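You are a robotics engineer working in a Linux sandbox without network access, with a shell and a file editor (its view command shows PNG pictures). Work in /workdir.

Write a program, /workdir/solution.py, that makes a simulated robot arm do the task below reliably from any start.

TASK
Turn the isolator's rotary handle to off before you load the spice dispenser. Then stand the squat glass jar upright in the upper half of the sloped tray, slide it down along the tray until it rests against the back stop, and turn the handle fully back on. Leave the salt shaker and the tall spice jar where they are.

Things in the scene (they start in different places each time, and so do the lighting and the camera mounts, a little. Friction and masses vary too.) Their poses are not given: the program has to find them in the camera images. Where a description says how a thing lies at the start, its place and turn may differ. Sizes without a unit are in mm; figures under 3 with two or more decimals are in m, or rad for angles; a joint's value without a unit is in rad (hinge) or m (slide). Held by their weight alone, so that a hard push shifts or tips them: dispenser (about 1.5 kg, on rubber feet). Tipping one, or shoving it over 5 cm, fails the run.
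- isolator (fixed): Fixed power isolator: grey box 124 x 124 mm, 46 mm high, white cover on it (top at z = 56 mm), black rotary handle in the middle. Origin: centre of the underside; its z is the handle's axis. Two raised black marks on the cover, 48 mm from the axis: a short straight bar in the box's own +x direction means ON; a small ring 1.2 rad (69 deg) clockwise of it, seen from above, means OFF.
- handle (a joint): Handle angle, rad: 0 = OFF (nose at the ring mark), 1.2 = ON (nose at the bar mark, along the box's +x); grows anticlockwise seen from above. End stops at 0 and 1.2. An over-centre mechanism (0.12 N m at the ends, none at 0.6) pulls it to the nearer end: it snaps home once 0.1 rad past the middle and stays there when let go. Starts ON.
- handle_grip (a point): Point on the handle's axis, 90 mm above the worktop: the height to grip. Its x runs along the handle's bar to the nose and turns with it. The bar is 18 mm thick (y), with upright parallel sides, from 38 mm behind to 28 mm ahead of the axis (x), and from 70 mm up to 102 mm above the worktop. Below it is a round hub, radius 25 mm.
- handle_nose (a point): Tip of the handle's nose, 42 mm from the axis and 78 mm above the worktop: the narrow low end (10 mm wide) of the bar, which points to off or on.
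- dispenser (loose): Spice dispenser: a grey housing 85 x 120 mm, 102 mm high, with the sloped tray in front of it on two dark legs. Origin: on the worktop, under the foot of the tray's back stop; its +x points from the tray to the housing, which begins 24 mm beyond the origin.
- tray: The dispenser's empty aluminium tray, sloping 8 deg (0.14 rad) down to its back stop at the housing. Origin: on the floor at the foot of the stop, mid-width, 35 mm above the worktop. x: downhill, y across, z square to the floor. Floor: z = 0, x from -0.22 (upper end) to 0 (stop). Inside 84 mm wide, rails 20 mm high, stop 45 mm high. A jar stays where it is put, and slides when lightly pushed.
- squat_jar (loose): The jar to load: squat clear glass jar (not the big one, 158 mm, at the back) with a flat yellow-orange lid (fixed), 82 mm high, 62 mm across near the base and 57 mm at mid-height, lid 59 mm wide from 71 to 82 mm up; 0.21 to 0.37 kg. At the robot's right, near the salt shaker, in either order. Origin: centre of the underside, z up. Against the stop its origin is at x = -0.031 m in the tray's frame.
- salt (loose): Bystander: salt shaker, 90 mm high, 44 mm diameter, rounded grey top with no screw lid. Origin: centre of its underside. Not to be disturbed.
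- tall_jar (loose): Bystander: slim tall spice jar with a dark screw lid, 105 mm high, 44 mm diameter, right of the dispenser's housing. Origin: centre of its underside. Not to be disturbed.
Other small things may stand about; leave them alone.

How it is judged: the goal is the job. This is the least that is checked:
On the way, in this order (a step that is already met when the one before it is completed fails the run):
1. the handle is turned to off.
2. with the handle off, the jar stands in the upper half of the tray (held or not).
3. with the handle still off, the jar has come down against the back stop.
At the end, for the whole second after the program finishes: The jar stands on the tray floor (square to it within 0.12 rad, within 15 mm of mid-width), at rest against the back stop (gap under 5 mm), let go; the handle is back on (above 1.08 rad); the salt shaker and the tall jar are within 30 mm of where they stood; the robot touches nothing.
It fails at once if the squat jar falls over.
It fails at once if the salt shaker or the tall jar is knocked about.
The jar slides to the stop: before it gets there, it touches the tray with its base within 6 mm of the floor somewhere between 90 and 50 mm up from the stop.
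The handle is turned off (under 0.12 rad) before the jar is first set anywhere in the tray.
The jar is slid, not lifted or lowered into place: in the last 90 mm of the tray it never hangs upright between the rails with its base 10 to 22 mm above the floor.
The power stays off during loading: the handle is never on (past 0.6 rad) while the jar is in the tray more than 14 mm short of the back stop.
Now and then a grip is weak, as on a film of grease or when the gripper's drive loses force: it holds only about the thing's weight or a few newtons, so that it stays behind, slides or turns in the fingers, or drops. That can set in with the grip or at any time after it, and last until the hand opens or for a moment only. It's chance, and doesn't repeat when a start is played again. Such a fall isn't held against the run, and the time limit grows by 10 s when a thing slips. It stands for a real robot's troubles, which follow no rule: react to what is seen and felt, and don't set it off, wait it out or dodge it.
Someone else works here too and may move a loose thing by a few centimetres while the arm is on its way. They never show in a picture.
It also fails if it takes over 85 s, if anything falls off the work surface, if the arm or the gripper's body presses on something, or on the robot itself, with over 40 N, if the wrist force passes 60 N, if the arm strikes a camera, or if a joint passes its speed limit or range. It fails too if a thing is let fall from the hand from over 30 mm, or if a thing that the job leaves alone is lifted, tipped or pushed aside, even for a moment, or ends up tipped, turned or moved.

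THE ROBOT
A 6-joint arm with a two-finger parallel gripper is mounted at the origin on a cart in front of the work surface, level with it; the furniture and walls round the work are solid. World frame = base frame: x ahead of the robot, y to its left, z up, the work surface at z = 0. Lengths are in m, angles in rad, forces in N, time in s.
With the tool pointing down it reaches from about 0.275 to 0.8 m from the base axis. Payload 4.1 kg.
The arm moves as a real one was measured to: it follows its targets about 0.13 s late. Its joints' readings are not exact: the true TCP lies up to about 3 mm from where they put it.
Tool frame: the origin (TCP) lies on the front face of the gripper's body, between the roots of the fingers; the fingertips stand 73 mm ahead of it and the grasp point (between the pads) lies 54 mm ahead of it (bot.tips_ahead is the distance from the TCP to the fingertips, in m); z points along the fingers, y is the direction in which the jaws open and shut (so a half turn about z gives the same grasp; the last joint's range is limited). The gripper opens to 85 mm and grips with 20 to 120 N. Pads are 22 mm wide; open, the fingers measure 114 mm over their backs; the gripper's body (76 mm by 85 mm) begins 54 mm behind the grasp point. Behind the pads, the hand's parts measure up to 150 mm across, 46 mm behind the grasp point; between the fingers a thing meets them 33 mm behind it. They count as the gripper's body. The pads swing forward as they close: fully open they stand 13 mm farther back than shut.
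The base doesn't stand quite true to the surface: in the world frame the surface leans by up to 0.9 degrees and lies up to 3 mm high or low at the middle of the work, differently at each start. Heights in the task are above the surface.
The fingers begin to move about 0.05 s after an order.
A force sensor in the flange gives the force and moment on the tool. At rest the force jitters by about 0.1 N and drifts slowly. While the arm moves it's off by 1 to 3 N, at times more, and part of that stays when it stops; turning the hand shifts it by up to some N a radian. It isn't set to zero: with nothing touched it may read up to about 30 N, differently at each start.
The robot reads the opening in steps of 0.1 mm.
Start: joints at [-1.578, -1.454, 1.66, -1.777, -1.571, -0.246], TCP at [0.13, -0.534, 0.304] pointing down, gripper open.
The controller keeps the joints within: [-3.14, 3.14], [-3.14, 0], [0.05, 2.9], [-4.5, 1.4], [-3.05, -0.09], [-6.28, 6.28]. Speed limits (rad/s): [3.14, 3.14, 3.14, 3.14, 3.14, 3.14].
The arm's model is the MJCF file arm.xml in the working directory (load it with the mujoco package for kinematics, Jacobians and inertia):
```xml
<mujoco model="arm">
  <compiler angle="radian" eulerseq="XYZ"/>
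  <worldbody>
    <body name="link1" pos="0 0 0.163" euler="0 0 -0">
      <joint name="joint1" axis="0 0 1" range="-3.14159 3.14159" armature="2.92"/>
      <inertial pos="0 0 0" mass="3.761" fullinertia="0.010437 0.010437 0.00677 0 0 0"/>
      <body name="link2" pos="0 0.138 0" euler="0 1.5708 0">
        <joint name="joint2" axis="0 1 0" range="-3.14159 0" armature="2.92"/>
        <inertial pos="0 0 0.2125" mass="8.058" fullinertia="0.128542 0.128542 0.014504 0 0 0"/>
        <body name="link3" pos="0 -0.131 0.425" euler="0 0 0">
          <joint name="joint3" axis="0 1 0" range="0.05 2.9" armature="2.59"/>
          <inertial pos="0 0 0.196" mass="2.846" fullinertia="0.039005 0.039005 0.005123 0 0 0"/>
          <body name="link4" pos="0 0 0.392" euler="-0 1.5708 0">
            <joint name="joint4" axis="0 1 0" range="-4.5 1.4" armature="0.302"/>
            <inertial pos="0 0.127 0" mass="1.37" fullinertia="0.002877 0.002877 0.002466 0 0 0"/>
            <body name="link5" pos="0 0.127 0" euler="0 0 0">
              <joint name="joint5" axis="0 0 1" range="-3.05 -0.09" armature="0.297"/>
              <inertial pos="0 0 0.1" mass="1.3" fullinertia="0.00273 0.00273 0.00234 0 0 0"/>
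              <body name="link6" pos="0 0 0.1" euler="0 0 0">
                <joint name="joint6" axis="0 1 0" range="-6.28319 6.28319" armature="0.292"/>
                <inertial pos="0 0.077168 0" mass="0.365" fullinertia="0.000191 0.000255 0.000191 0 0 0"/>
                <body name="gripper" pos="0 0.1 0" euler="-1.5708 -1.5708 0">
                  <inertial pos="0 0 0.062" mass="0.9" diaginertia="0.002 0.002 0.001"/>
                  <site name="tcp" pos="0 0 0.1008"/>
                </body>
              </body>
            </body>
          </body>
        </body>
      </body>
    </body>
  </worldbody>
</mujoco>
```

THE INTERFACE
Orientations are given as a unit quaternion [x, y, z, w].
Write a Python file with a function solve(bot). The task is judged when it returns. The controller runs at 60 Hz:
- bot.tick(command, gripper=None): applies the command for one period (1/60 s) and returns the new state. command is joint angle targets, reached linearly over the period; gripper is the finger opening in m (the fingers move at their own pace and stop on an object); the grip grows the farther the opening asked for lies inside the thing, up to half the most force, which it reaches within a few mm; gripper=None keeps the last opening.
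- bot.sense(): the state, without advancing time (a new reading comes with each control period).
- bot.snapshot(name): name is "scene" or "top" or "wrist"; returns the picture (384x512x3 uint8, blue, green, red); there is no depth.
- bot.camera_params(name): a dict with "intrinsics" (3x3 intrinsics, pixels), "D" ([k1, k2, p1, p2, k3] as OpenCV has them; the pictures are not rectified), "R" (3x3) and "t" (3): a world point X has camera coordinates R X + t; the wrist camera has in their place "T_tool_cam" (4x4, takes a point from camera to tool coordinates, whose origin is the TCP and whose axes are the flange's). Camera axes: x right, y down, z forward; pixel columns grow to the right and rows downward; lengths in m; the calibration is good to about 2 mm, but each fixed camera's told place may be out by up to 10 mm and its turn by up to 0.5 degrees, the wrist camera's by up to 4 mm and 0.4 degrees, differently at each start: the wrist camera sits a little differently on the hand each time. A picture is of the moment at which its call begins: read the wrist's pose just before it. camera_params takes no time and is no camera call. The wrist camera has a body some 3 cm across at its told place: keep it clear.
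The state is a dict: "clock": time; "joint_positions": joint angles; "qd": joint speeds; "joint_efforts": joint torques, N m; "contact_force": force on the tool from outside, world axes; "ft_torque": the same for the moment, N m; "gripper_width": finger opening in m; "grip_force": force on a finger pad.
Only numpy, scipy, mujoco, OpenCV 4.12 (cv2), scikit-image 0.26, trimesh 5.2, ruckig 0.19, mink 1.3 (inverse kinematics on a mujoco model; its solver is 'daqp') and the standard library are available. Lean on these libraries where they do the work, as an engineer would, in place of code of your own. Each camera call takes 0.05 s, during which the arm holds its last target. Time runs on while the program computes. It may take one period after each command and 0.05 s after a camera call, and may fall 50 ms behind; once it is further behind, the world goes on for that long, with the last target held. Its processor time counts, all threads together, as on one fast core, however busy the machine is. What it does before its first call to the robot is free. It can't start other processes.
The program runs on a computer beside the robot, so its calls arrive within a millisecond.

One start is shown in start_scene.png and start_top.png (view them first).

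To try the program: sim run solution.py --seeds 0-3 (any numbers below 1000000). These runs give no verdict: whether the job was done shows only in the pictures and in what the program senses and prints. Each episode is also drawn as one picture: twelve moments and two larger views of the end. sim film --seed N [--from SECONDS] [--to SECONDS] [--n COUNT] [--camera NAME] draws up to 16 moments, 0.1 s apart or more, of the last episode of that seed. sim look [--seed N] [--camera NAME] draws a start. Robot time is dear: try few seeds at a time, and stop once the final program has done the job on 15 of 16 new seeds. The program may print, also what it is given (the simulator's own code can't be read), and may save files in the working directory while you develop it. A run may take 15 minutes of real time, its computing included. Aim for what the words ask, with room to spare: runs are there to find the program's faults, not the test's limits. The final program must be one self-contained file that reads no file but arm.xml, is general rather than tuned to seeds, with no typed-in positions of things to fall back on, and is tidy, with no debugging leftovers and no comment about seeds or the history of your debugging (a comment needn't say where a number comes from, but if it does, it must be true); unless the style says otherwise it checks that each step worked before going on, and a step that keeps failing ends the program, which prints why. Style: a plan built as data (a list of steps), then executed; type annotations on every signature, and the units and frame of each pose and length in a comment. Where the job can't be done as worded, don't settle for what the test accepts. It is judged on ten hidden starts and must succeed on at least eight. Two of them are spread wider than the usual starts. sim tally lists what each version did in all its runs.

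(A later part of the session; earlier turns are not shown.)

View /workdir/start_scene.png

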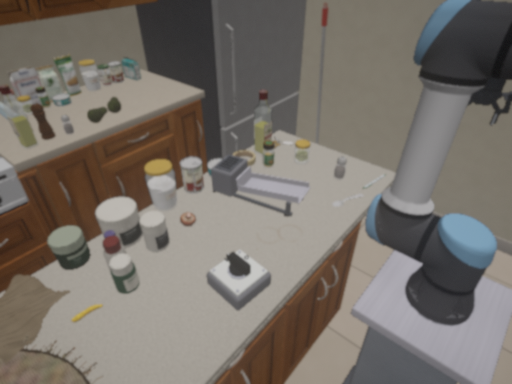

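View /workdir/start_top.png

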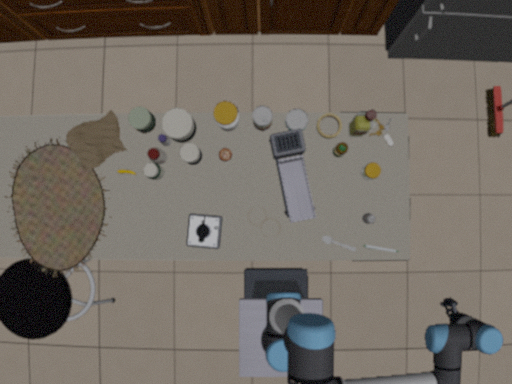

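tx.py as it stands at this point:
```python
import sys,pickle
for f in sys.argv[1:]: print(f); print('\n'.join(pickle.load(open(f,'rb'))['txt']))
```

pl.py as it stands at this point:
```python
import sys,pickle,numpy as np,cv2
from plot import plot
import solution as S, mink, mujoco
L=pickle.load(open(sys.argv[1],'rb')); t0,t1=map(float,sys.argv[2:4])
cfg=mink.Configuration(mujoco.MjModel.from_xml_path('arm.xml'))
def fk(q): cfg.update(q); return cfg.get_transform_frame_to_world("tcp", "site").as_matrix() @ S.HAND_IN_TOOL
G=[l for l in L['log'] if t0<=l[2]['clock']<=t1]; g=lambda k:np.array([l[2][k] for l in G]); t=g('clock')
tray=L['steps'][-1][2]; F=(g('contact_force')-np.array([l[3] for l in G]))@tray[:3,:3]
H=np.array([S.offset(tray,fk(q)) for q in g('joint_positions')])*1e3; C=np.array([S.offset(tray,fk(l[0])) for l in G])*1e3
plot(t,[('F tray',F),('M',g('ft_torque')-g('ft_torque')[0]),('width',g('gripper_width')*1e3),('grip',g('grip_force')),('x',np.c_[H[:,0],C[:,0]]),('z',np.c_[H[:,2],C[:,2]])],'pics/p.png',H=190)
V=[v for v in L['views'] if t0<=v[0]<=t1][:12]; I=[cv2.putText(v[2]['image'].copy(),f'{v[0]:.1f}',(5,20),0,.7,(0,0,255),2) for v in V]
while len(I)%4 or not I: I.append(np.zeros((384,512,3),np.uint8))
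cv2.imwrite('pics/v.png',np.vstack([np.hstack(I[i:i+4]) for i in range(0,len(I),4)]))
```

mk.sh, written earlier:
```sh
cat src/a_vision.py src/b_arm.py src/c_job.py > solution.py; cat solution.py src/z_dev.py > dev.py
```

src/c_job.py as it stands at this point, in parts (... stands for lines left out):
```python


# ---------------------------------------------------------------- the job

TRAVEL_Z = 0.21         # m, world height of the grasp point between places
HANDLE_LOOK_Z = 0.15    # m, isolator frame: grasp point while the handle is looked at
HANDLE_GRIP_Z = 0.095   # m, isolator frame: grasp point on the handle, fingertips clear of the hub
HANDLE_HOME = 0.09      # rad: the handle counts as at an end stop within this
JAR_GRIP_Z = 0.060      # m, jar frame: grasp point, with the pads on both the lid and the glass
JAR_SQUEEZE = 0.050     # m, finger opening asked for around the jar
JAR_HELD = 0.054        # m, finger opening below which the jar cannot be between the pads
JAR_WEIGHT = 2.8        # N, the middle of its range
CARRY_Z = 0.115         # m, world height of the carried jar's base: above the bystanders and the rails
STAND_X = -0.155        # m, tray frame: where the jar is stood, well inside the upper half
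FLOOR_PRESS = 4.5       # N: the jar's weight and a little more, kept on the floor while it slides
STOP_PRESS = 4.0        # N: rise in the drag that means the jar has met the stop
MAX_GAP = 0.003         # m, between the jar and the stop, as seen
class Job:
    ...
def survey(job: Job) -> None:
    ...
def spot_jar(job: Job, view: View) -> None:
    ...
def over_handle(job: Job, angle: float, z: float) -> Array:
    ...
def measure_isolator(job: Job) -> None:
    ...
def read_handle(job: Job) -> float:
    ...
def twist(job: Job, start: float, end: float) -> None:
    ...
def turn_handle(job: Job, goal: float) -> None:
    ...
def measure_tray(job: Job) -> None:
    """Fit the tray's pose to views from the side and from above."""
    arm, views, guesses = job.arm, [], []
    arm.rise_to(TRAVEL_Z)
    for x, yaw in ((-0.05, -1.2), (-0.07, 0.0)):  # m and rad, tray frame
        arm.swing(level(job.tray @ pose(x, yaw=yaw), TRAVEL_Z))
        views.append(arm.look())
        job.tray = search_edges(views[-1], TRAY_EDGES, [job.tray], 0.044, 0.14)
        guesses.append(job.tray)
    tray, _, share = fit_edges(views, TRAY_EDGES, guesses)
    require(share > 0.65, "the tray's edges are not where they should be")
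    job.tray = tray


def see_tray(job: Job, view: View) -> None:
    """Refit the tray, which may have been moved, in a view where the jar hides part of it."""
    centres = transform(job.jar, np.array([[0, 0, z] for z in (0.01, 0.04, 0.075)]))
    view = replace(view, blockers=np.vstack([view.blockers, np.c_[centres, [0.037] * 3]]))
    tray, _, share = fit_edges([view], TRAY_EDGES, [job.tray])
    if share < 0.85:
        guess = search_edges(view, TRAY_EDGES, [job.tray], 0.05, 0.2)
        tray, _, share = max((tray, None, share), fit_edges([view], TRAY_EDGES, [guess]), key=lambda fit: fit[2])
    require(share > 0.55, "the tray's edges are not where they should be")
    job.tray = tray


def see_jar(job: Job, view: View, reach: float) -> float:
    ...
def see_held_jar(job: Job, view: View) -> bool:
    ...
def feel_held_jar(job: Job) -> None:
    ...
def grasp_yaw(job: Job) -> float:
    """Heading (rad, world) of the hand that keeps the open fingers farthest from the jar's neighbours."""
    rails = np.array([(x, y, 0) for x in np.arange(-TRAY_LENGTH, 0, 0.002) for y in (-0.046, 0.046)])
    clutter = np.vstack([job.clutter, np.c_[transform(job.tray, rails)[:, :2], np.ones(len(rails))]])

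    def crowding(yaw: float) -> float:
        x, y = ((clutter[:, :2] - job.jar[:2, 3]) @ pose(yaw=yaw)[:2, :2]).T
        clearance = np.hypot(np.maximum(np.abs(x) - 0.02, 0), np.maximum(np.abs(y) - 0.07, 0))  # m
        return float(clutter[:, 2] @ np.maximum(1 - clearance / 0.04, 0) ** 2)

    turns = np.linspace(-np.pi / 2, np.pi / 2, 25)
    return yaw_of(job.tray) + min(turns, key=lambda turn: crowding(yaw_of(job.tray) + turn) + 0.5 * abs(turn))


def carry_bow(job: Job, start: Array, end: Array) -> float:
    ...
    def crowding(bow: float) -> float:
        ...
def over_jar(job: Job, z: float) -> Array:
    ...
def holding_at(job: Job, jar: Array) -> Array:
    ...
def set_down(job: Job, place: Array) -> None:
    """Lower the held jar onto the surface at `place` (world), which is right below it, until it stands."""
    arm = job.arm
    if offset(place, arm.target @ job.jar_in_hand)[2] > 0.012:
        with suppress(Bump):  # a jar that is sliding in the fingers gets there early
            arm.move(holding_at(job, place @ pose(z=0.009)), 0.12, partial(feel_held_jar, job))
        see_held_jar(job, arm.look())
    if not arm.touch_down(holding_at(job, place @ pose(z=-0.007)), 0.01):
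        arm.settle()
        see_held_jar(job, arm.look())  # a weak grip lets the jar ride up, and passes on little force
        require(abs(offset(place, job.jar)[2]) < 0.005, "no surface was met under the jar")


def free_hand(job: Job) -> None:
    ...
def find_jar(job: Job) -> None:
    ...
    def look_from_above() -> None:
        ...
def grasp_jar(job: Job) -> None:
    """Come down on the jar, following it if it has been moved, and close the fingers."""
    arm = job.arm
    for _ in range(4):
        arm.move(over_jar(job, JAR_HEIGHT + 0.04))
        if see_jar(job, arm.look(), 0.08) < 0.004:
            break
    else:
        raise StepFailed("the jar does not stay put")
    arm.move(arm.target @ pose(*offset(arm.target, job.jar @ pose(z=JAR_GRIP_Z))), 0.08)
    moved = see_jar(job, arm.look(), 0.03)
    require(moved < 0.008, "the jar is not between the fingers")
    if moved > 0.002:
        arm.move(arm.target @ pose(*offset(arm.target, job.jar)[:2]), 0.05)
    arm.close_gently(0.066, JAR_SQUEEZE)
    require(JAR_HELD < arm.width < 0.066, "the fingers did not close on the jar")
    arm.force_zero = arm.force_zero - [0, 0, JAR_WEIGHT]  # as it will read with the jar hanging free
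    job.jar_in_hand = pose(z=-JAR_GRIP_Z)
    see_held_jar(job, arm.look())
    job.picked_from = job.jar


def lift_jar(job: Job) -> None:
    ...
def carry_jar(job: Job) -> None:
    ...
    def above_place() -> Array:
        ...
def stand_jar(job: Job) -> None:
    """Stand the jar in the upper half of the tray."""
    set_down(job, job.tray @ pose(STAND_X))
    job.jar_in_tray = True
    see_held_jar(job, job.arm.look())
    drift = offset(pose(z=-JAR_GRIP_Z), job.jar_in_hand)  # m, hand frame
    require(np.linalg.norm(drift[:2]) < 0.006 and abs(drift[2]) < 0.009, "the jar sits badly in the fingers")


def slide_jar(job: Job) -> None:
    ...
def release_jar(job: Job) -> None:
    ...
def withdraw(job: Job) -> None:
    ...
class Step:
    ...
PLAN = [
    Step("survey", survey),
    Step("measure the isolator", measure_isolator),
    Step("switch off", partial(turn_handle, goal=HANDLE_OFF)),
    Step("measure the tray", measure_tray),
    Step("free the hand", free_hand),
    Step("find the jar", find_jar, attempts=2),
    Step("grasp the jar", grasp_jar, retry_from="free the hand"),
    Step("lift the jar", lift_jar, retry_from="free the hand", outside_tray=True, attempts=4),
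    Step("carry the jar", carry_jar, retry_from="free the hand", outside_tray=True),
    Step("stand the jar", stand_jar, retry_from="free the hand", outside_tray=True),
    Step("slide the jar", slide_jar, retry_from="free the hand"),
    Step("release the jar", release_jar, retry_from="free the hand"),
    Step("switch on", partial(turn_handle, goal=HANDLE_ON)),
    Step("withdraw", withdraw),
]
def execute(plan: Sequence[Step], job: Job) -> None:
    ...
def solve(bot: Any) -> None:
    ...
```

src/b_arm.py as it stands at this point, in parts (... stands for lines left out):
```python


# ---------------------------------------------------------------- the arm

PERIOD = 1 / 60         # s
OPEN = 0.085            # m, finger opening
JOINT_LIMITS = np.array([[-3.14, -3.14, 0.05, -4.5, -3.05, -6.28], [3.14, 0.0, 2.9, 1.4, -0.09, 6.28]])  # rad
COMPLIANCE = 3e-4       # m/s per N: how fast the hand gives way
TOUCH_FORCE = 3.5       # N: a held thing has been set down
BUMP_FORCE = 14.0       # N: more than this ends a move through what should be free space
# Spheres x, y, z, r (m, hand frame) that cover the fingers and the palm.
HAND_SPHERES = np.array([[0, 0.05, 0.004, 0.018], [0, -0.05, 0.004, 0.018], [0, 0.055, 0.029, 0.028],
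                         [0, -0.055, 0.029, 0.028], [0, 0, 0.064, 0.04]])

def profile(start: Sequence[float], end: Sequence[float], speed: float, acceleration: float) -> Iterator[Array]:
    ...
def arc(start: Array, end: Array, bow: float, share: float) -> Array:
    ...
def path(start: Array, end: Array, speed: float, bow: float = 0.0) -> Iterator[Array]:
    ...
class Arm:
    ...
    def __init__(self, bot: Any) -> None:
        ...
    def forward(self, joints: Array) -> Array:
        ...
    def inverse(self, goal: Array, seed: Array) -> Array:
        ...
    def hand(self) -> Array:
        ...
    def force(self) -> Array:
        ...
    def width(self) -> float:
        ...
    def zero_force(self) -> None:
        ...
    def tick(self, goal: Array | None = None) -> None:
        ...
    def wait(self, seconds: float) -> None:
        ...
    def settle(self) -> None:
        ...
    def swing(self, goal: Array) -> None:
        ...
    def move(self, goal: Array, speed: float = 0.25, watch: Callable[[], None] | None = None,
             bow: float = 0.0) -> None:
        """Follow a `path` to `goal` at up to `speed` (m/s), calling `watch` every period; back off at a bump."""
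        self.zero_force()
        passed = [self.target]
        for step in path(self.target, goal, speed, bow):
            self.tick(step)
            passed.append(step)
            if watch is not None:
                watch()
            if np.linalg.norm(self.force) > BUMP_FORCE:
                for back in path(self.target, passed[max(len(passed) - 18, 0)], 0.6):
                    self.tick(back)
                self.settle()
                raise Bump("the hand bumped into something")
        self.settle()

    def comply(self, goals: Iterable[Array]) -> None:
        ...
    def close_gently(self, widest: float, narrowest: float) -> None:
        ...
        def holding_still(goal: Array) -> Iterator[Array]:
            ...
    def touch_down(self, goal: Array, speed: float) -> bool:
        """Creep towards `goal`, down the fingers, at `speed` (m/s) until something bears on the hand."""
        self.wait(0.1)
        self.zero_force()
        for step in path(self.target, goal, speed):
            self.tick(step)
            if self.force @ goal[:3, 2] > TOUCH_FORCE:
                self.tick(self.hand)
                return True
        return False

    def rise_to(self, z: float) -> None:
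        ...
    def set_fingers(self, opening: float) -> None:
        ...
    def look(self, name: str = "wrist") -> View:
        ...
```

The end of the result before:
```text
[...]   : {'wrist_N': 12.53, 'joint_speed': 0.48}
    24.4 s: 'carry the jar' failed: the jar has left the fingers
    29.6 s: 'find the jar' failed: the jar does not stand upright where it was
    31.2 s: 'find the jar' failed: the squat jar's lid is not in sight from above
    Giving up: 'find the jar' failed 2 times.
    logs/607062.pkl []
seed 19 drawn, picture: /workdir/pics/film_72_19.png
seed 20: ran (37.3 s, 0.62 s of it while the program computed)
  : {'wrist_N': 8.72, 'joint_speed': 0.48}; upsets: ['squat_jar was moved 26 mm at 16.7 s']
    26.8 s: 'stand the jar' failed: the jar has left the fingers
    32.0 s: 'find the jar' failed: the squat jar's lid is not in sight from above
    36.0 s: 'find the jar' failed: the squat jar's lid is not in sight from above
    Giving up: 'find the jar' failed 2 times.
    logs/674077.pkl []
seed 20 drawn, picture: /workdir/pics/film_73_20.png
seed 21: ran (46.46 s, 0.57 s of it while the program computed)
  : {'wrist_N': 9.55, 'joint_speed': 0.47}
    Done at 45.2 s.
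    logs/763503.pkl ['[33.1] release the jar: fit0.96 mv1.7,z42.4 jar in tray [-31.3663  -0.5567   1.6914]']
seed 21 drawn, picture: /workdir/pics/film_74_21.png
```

```bash
cd /workdir; python tx.py logs/538971.pkl logs/424394.pkl logs/674077.pkl | grep -v -e isol -e switch; sim film --seed 19 --from 23.6 --to 25.2 --n 16;  sim film --seed 20 --from 26.2 --to 27.8 --n 16
```

View /workdir/pics/film_72_19.png

View /workdir/pics/film_73_20.png

```text
logs/538971.pkl
[0.0] survey: pat0.92 pat0.86 
[11.3] measure the tray: fit0.99 [ 0.5506  0.0416  0.0381 -0.0805  0.1415 -0.0001]
[15.3] free the hand:  
[15.3] find the jar: mv28.1,z6.6 
[16.9] grasp the jar: mv1.1,z8.0 mv0.5,z7.8 held[  0.9  -0.3 -60.1] [ 0.517  -0.3085  0.0682 -0.0805  0.      0.    ] w 0.0575
[20.5] lift the jar: held[  0.9  -0.4 -60.1] held[  0.9  -0.3 -60.3] 
[22.5] carry the jar: held[  1.2  -0.7 -70.5] fit1.00 [ 0.5505  0.0412  0.0381 -0.0808  0.1415 -0.0002]
[25.1] stand the jar: held[  1.3  -0.8 -70.1] held[  1.3  -0.8 -69.9] cmd [-154.8017   -0.1179    4.7327]
[27.0] free the hand:  
[27.4] find the jar: mv7.4,z58.3 
[29.3] grasp the jar: mv1.2,z61.1 mv0.8,z61.8 held[  1.2  -0.1 -59.8] [ 0.4151  0.0529  0.1208 -0.0808  0.1415 -0.0002] w 0.0577
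[32.6] slide the jar:  cmd [-27.8337  -0.0834   3.2287]
[37.6] release the jar: fit0.96 mv2.5,z43.5 jar in tray [-31.4718  -1.1098   1.0954]
[47.8] withdraw:  
logs/424394.pkl
[0.0] survey: pat0.92 pat0.88 
[11.9] measure the tray: fit0.98 [ 0.5727  0.1156  0.0382 -0.165   0.1319 -0.0004]
[15.9] free the hand:  
[15.9] find the jar: mv9.0,z7.0 
[17.3] grasp the jar: mv0.3,z6.4 mv0.2,z5.7 held[  0.3  -0.4 -61.6] [ 0.5011 -0.1907  0.0669 -0.165   0.      0.    ] w 0.0578
[20.9] lift the jar: held[  0.   -0.4 -75.3] 
[21.7] free the hand: held[  0.1  -0.4 -75.3] held[ -0.   -0.4 -67. ] 
[23.4] find the jar: mv0.7,z7.6 
[24.8] grasp the jar: mv0.1,z6.5 mv0.3,z5.7 held[  0.3  -0.4 -61.7] [ 0.5008 -0.191   0.067  -0.165   0.      0.    ] w 0.0577
[28.4] lift the jar: held[  0.3  -0.4 -61.7] held[  0.3  -0.3 -61.7] 
[30.5] carry the jar: held[  0.2  -0.3 -62. ] fit1.00 [ 0.5726  0.115   0.0377 -0.1657  0.1319 -0.0005]
[32.9] stand the jar: held[  0.1  -0.3 -62.1] held[  0.2  -0.3 -62. ] cmd [-154.8179    0.0001    0.8297]
[35.2] slide the jar:  cmd [-28.6602   0.0648   1.3196]
[40.3] release the jar: fit0.97 mv1.0,z42.3 jar in tray [-30.9537  -0.882    0.3441]
[51.1] withdraw:  
logs/674077.pkl
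[0.0] survey: pat0.93 pat0.89 
[11.7] measure the tray: fit0.94 [ 0.5839  0.0253  0.0379  0.011   0.1381 -0.0005]
[15.5] free the hand:  
[15.5] find the jar: mv36.9,z7.9 
[17.5] grasp the jar: mv0.8,z8.1 mv0.5,z7.5 held[  0.8  -0.2 -60.8] [ 0.5534 -0.4031  0.0684  0.1419  0.      0.    ] w 0.0578
[21.2] lift the jar: held[  0.8  -0.2 -60.9] held[  0.8  -0.3 -60.8] 
[23.2] carry the jar: held[  0.8  -0.3 -60.7] fit1.00 [ 0.5839  0.0248  0.0376  0.0085  0.1381 -0.0008]
[26.2] stand the jar:  cmd [-154.8736    0.02     34.6913]
[26.8] free the hand:  
[27.2] find the jar:  
[32.0] find the jar:  
picture: /workdir/pics/part_0_19.png
picture: /workdir/pics/part_1_20.png
```

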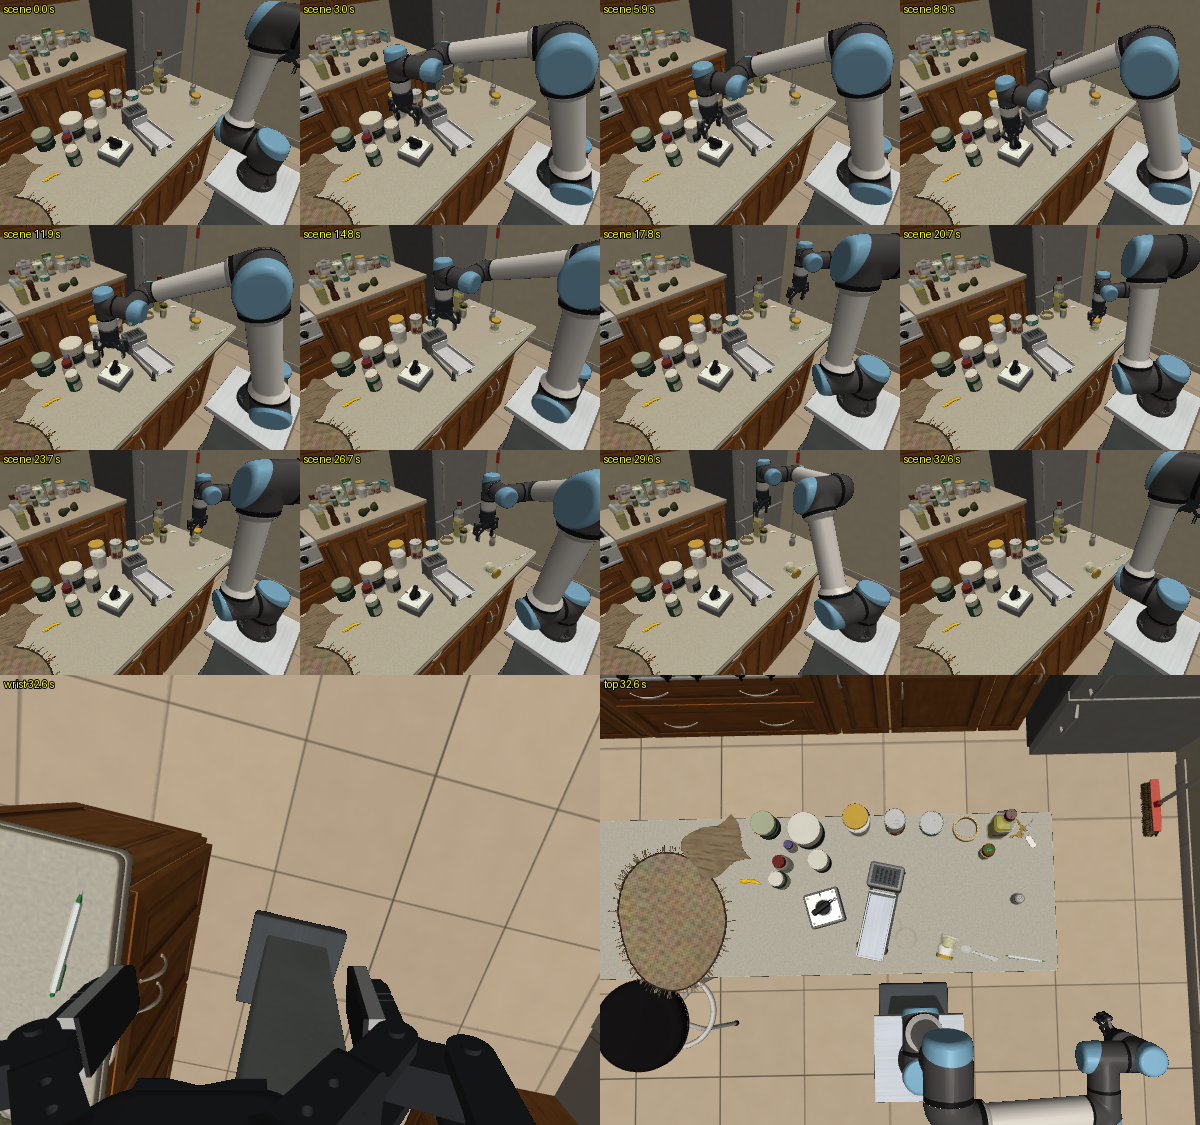

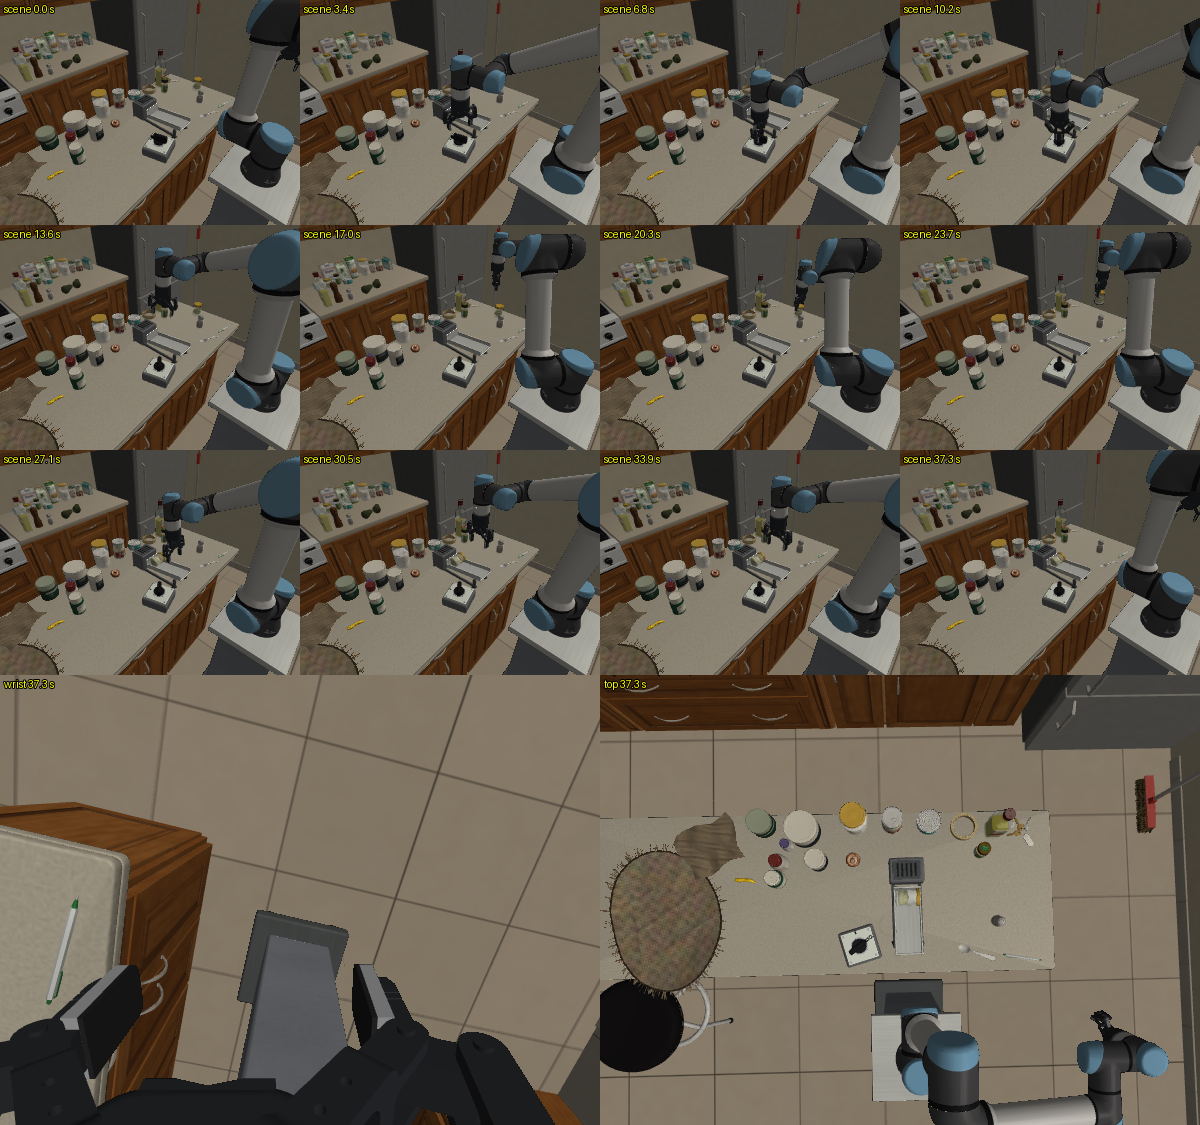

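View /workdir/pics/part_0_19.png

View /workdir/pics/part_1_20.png

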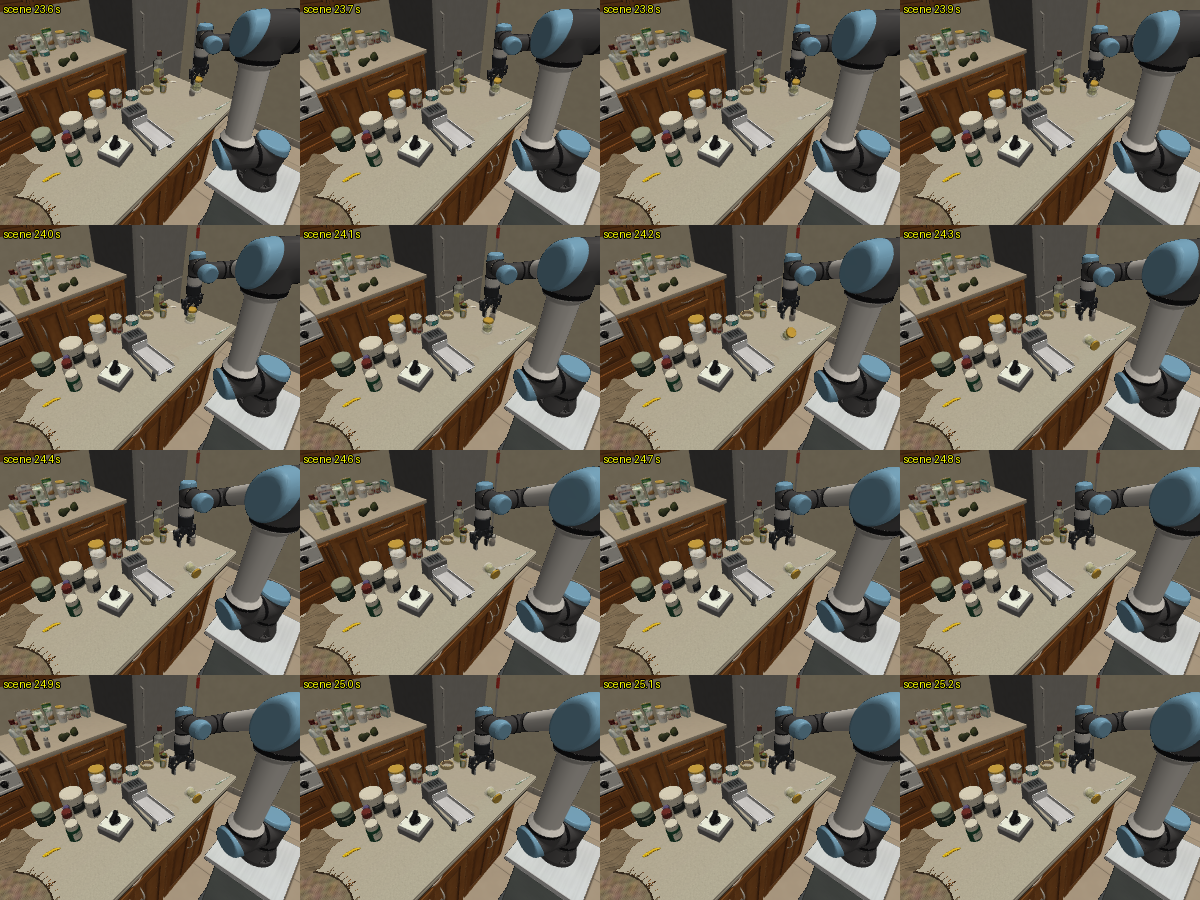

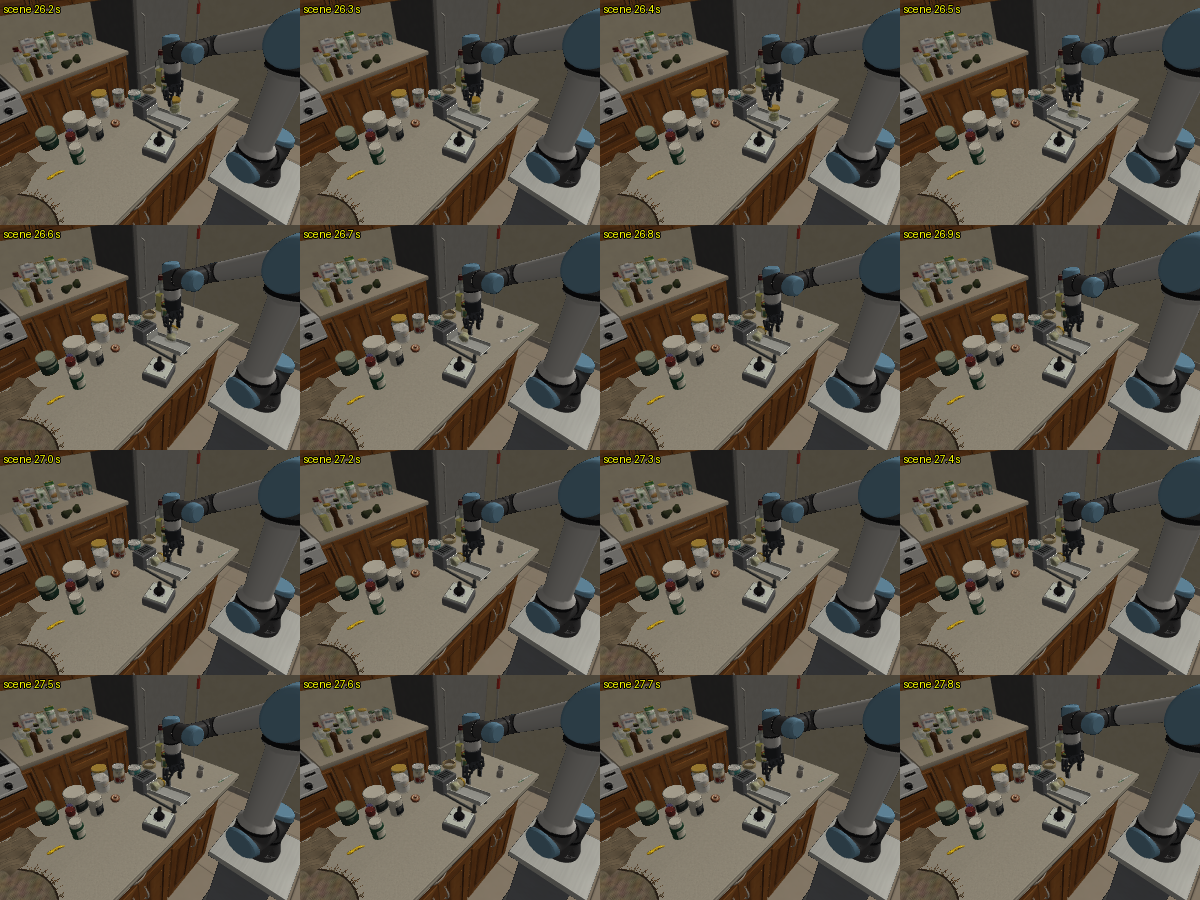

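```bash
cd /workdir; sim tally | tail -30; python - <<'E'
import pickle,glob,numpy as np,os
for f in sorted(glob.glob('logs/*.pkl'),key=os.path.getmtime):
    L=pickle.load(open(f,'rb')); g=np.array([l[2]['grip_force'] for l in L['log']]);w=np.array([l[2]['gripper_width'] for l in L['log']]);o=np.array([l[1] for l in L['log']])
    on=(o<.0151)|((o<.0501)&(w>.052)&(w<.06)); e=np.flatnonzero(np.diff(np.r_[0,on,0])).reshape(-1,2)
    print(f,[(int(g[a+20:b].min()),round(float(np.ptp(w[a+20:b]))*1e3,1)) for a,b in e if b-a>40])
E
```

```text
version 1, p0.py: 8 runs, on seeds 0-7; peak wrist force 0 N, highest fall 0 mm, largest shift of a thing to be left alone 0 mm
version 2, p1.py: 4 runs, on seeds 0-3; peak wrist force 0 N, highest fall 0 mm, largest shift of a thing to be left alone 0 mm
version 3, p1.py: 4 runs, on seeds 0-3; peak wrist force 3 N, highest fall 0 mm, largest shift of a thing to be left alone 0 mm
version 4, dev.py: 2 runs, on seeds 0-1; peak wrist force 10 N, highest fall 0 mm, largest shift of a thing to be left alone 0 mm
version 5, dev.py: 10 runs, on seeds 2-11; peak wrist force 13 N, highest fall 0 mm, largest shift of a thing to be left alone 0 mm
version 6, p0.py: 24 runs, on seeds 100-123; peak wrist force 0 N, highest fall 0 mm, largest shift of a thing to be left alone 0 mm
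version 7, dev.py: 17 runs, on seeds 5-9,12-23; peak wrist force 24 N, highest fall 0 mm, largest shift of a thing to be left alone 0 mm
version 8, inj_a.py: 1 runs, on seeds 12; peak wrist force 10 N, highest fall 0 mm, largest shift of a thing to be left alone 0 mm
version 9, inj_b.py: 1 runs, on seeds 16; peak wrist force 9 N, highest fall 0 mm, largest shift of a thing to be left alone 0 mm
version 10, inj_c.py: 1 runs, on seeds 19; peak wrist force 12 N, highest fall 98 mm, largest shift of a thing to be left alone 0 mm
version 11, inj_d.py: 1 runs, on seeds 20; peak wrist force 9 N, highest fall 35 mm, largest shift of a thing to be left alone 0 mm
version 12, inj_e.py: 1 runs, on seeds 21; peak wrist force 10 N, highest fall 0 mm, largest shift of a thing to be left alone 0 mm
The program as it stands hasn't run.
logs/324045.pkl [(58, 0.0), (64, 0.1), (58, 0.0)]
logs/326530.pkl [(58, 0.0), (64, 0.0), (58, 0.0)]
logs/433176.pkl [(58, 0.0), (64, 0.0), (64, 0.0), (64, 0.0)]
logs/446114.pkl [(58, 0.0), (64, 0.0), (58, 0.0)]
logs/448021.pkl [(58, 0.0), (64, 0.0), (58, 0.0)]
logs/450474.pkl [(58, 0.0), (64, 0.0), (58, 0.0)]
logs/486630.pkl [(58, 0.0), (64, 0.0), (64, 0.0), (64, 0.0)]
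logs/494251.pkl [(58, 0.0), (64, 0.0), (64, 0.0), (64, 0.0)]
logs/503377.pkl [(58, 0.0)]
logs/512727.pkl [(58, 0.0), (64, 0.0), (58, 0.0)]
logs/551997.pkl [(58, 0.0), (64, 0.0), (58, 0.0)]
logs/559301.pkl [(58, 0.0), (64, 0.0), (58, 0.0)]
logs/938405.pkl [(58, 0.0), (63, 0.0), (58, 0.0)]
logs/939287.pkl [(58, 0.0), (63, 0.0), (58, 0.0)]
logs/939651.pkl [(59, 0.0), (63, 0.0), (58, 0.0)]
logs/942555.pkl [(58, 0.0), (63, 0.0), (58, 0.0)]
logs/11879.pkl [(59, 0.0), (63, 0.0), (59, 0.0)]
logs/71339.pkl [(59, 0.0), (63, 0.0)]
logs/94082.pkl [(59, 0.0), (63, 0.0), (58, 0.0)]
logs/96812.pkl [(58, 0.0), (63, 0.0), (58, 0.0)]
logs/97796.pkl [(58, 0.0), (63, 0.1), (58, 0.0)]
logs/114948.pkl [(58, 0.0), (63, 0.1)]
logs/158713.pkl [(58, 0.0), (17, 1.1), (58, 0.0)]
logs/164173.pkl [(59, 0.0), (63, 0.0), (58, 0.0)]
logs/196920.pkl [(58, 0.0), (63, 0.0), (63, 0.0), (58, 0.0)]
logs/220530.pkl [(58, 0.0), (63, 0.0), (63, 0.0), (63, 0.0), (58, 0.0)]
logs/227778.pkl [(58, 0.0), (63, 0.0), (58, 0.0)]
logs/230924.pkl [(58, 0.0), (63, 0.0), (59, 0.0)]
logs/257059.pkl [(59, 0.0), (63, 0.0), (58, 0.0)]
logs/424394.pkl [(59, 0.0), (0, 0.8), (63, 0.0), (58, 0.0)]
logs/538971.pkl [(58, 0.0), (0, 2.4), (63, 0.0), (59, 0.0)]
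logs/607062.pkl [(58, 0.0), (18, 1.4)]
logs/674077.pkl [(58, 0.0), (10, 1.4)]
logs/763503.pkl [(58, 0.0), (16, 1.6), (58, 0.0)]
```

```bash
cd /workdir; python tx.py logs/158713.pkl; python pl.py logs/158713.pkl 19 34
```

View /workdir/pics/p.png

```text
logs/158713.pkl
[0.0] survey: pat0.90 pat0.88 
[0.0] measure the isolator: fit0.99 [ 0.5695  0.2682  0.0026  0.3662 -0.0005  0.0038] mount [ 0.      0.0014  0.0025 -0.0013 -0.0019 -0.0001]
[5.3] switch off: fit1.00 ang1.18 fit1.00 ang-0.02 
[11.3] measure the tray: fit1.00 [ 0.5543 -0.0791  0.034  -0.0725  0.139   0.0089]
[15.4] free the hand:  
[15.4] find the jar: mv16.2,z-3.0 
[16.8] grasp the jar: mv1.0,z-2.8 mv0.2,z-4.0 held[  1.3  -1.4 -59.4] [ 0.4367 -0.4192  0.0578 -0.0725  0.      0.    ] w 0.0580
[20.4] lift the jar: held[  2.8  -1.3 -60.1] held[  1.7  -0.6 -61.5] 
[22.5] carry the jar: held[  2.9  -1.1 -59.9] fit1.00 [ 0.5543 -0.0795  0.0341 -0.0711  0.139   0.009 ]
[24.9] stand the jar: held[  2.8  -1.2 -59.6] held[  2.7  -1.2 -59.7] cmd [-155.0297   -0.0692    4.2547]
[26.9] slide the jar:  cmd [-27.824   -0.1351   4.5783]
[32.2] release the jar: fit0.99 mv2.3,z39.9 jar in tray [-30.9219   0.0505   1.602 ]
[33.7] switch on: fit1.00 ang-0.04 fit1.00 ang1.20 
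[42.7] withdraw:
```

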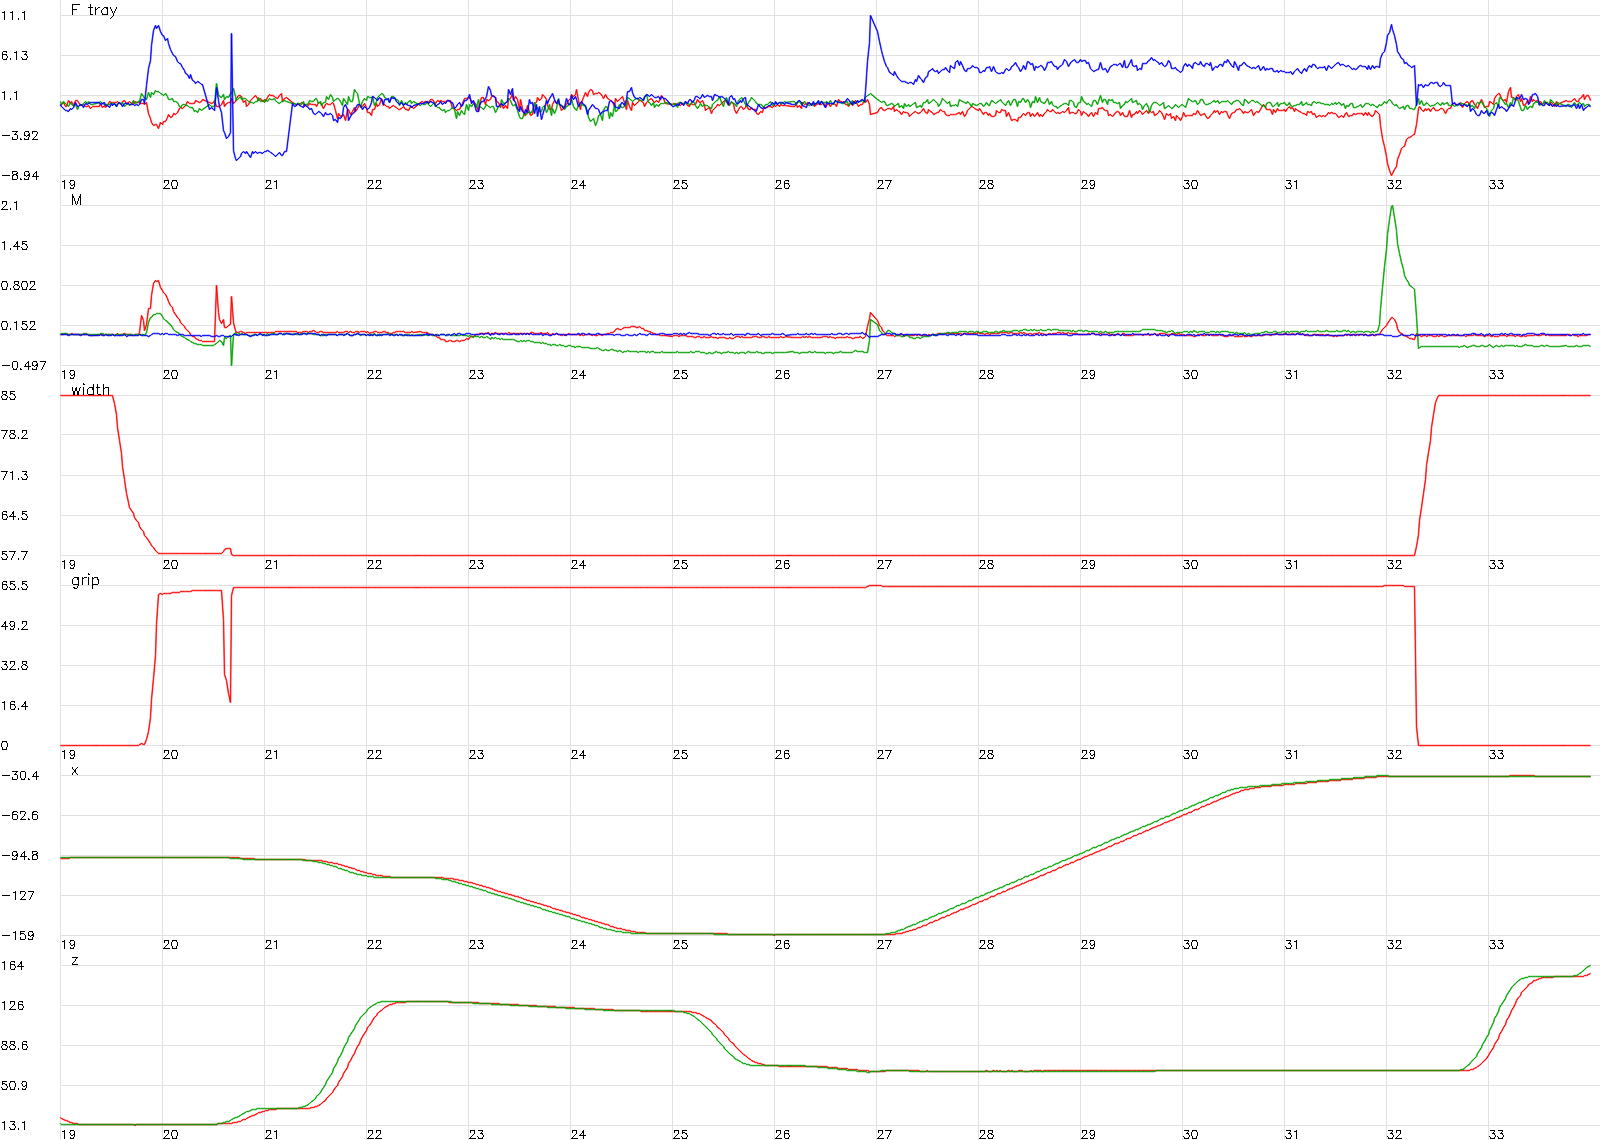

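```bash
cd /workdir; python - <<'E'
import pickle,numpy as np,mink,mujoco,solution as S
cfg=mink.Configuration(mujoco.MjModel.from_xml_path('arm.xml'))
def fk(q): cfg.update(q); return cfg.get_transform_frame_to_world("tcp", "site").as_matrix() @ S.HAND_IN_TOOL
for f,t in (('939651',18.2),('11879',18.0),('164173',16.9),('196920',16.8),('446114',17.2),('97796',1.1)):
    L=pickle.load(open(f'logs/{f}.pkl','rb')); l=min(L['log'],key=lambda l:abs(l[2]['clock']-t)); J=[s for s in L['steps'] if s[1]=='grasp the jar'][0][3]
    print(f,(fk(l[2]['joint_positions'])[:3,3]-J[:3,3]).round(3))
def rep(a,b):
    global s
    assert a in s,a; s=s.replace(a,b)
s=open('src/c_job.py').read()
rep('''    for _ in range(4):
        arm.move(over_jar(job, JAR_HEIGHT + 0.04))
        if see_jar(job, arm.look(), 0.08) < 0.004:
            break
    else:
        raise StepFailed("the jar does not stay put")
''','''    for clearance in (0.05, 0.018):  # m, from the lid up to the grasp point
        for _ in range(3):
            arm.move(over_jar(job, JAR_HEIGHT + clearance))
            if see_jar(job, arm.look(), 0.08) < 0.004:
                break
        else:
            raise StepFailed("the jar does not stay put")
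''')
rep("pose(z=JAR_GRIP_Z))), 0.08)","pose(z=JAR_GRIP_Z))), 0.05)")
rep("HANDLE_HOME = 0.09 ","HANDLE_HOME = 0.11 ")
rep('share > 0.65, "the tray','share > 0.5, "the tray'); rep('share > 0.55, "the tray','share > 0.4, "the tray')
rep('''    if offset(place, arm.target @ job.jar_in_hand)[2] > 0.012:''','''    if offset(place, arm.target @ job.jar_in_hand)[2] > 0.013:''')
rep("place @ pose(z=0.009)","place @ pose(z=0.01)")
rep('''    if not arm.touch_down(holding_at(job, place @ pose(z=-0.007)), 0.01):
        arm.settle()
        see_held_jar(job, arm.look())  # a weak grip lets the jar ride up, and passes on little force
        require(abs(offset(place, job.jar)[2]) < 0.005, "no surface was met under the jar")
''','''    felt = arm.touch_down(holding_at(job, place @ pose(z=-0.008)), 0.01)
    arm.settle()
    see_held_jar(job, arm.look())
    height = offset(place, job.jar)[2]  # m; in a weak grip the jar is seen to stop though nothing is felt
    require(height < 0.012, "the jar came down on something else")
    require(felt or height > -0.005, "no surface was met under the jar")
''')
rep('''    job.jar_in_tray = True
    see_held_jar(job, job.arm.look())
''','''    job.jar_in_tray = True
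''')
rep('''    """Heading (rad, world) of the hand that keeps the open fingers farthest from the jar's neighbours."""''','''    """Heading (rad, world) of the hand that keeps the open fingers clear of the jar's neighbours, and
    the wrist camera away from whatever stands beyond the arm's reach."""''')
rep('''        return float(clutter[:, 2] @ np.maximum(1 - clearance / 0.04, 0) ** 2)
''','''        camera = job.jar[:2, 3] + CAMERA_AHEAD * np.array([np.cos(yaw), np.sin(yaw)])  # m, world
        overreach = max(np.linalg.norm(camera) - ARM_REACH + 0.03, 0)  # m
        return float(clutter[:, 2] @ np.maximum(1 - clearance / 0.04, 0) ** 2) + 100 * overreach
''')
open('src/c_job.py','w').write(s)
s=open('src/b_arm.py').read()
rep('''                for back in path(self.target, passed[max(len(passed) - 18, 0)], 0.6):''','''                self.tick(self.hand)
                for back in path(self.target, passed[max(len(passed) - 24, 0)], 0.6):''')
rep("COMPLIANCE =","CAMERA_AHEAD = 0.075    # m, hand frame: x of the wrist camera\nCOMPLIANCE =")
open('src/b_arm.py','w').write(s)
E
sh mk.sh
cp dev.py inj_f.py; cat >> inj_f.py <<'E'
_sj=see_jar; _n=[0]
def see_jar(job,view,reach):
    r=_sj(job,view,reach); _n[0]+=1
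    if _n[0]==3: job.jar=job.arm.target@pose(y=.022)@np.linalg.inv(job.arm.target)@job.jar
    return r
_mt=see_tray; _m=[0]
def see_tray(job,view):
    _m[0]+=1
    if _m[0]==1: job.tray=job.tray@np.linalg.inv(TRAY_IN_DISPENSER)@pose(-.025,.02,0,.08)@TRAY_IN_DISPENSER
    _mt(job,view)
E
sim run inj_f.py --seeds 14 | sed 's/peaks (.*limit)//'; python tx.py $(ls -t logs/*|head -1)
```

```text
939651 [-0.013 -0.018  0.198]
11879 [0.026 0.014 0.201]
164173 [0.013 0.047 0.207]
196920 [0.042 0.166 0.212]
446114 [-0.011  0.013  0.21 ]
97796 [-0.069 -0.082  0.238]
seed 14: ran (52.61 s, 0.68 s of it while the program computed)
  : {'wrist_N': 11.56, 'joint_speed': 0.47}
  printed:
    20.4 s: 'grasp the jar' failed: the jar is not between the fingers
    Done at 51.3 s.
    logs/980553.pkl ['[39.4] release the jar: fit1.00 mv15.8,z39.8 jar in tray [-31.9639   0.4376  -0.9489]']
seed 14 drawn, picture: /workdir/pics/film_75_14.png
1 run
logs/980553.pkl
[0.0] survey: pat0.90 pat0.85 
[0.0] measure the isolator: fit1.00 [ 0.5012  0.3618 -0.0017  0.0905 -0.0008 -0.    ] mount [-0.0014 -0.002  -0.0019  0.0003  0.0002 -0.0014]
[5.5] switch off: fit1.00 ang1.20 fit1.00 ang-0.02 
[11.6] measure the tray: fit1.00 [ 0.596  -0.0248  0.0368  0.2457  0.1396  0.0002]
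[15.8] free the hand:  
[15.8] find the jar: mv7.9,z2.8 
[17.1] grasp the jar: mv0.6,z3.7 mv0.3,z3.8 mv13.7,z4.0 [ 0.4747 -0.2483  0.0638  0.2457  0.      0.    ] w 0.0850
[20.4] free the hand:  
[20.4] find the jar: mv1.5,z2.4 
[22.2] grasp the jar: mv0.6,z3.6 mv0.3,z3.8 mv0.2,z3.5 held[  0.6  -0.6 -60.5] [ 0.4779 -0.2612  0.0644  0.2457  0.      0.    ] w 0.0580
[26.5] lift the jar: held[  0.6  -0.6 -60.5] held[  0.6  -0.6 -60.5] 
[28.6] carry the jar: held[  0.6  -0.6 -60.3] fit0.50 fit1.00 [ 0.575  -0.0306  0.0395  0.243   0.1396 -0.0002]
[31.3] stand the jar: held[  0.6  -0.6 -60.3] held[  0.6  -0.6 -60.3] cmd [-154.8506   -0.0474    1.9812]
[33.8] slide the jar:  cmd [-24.6708  -0.1766   2.7158]
[39.4] release the jar: fit1.00 mv15.8,z39.8 jar in tray [-31.9639   0.4376  -0.9489]
[40.9] switch on: fit0.98 ang-0.00 fit1.00 ang1.20 
[50.3] withdraw:
```

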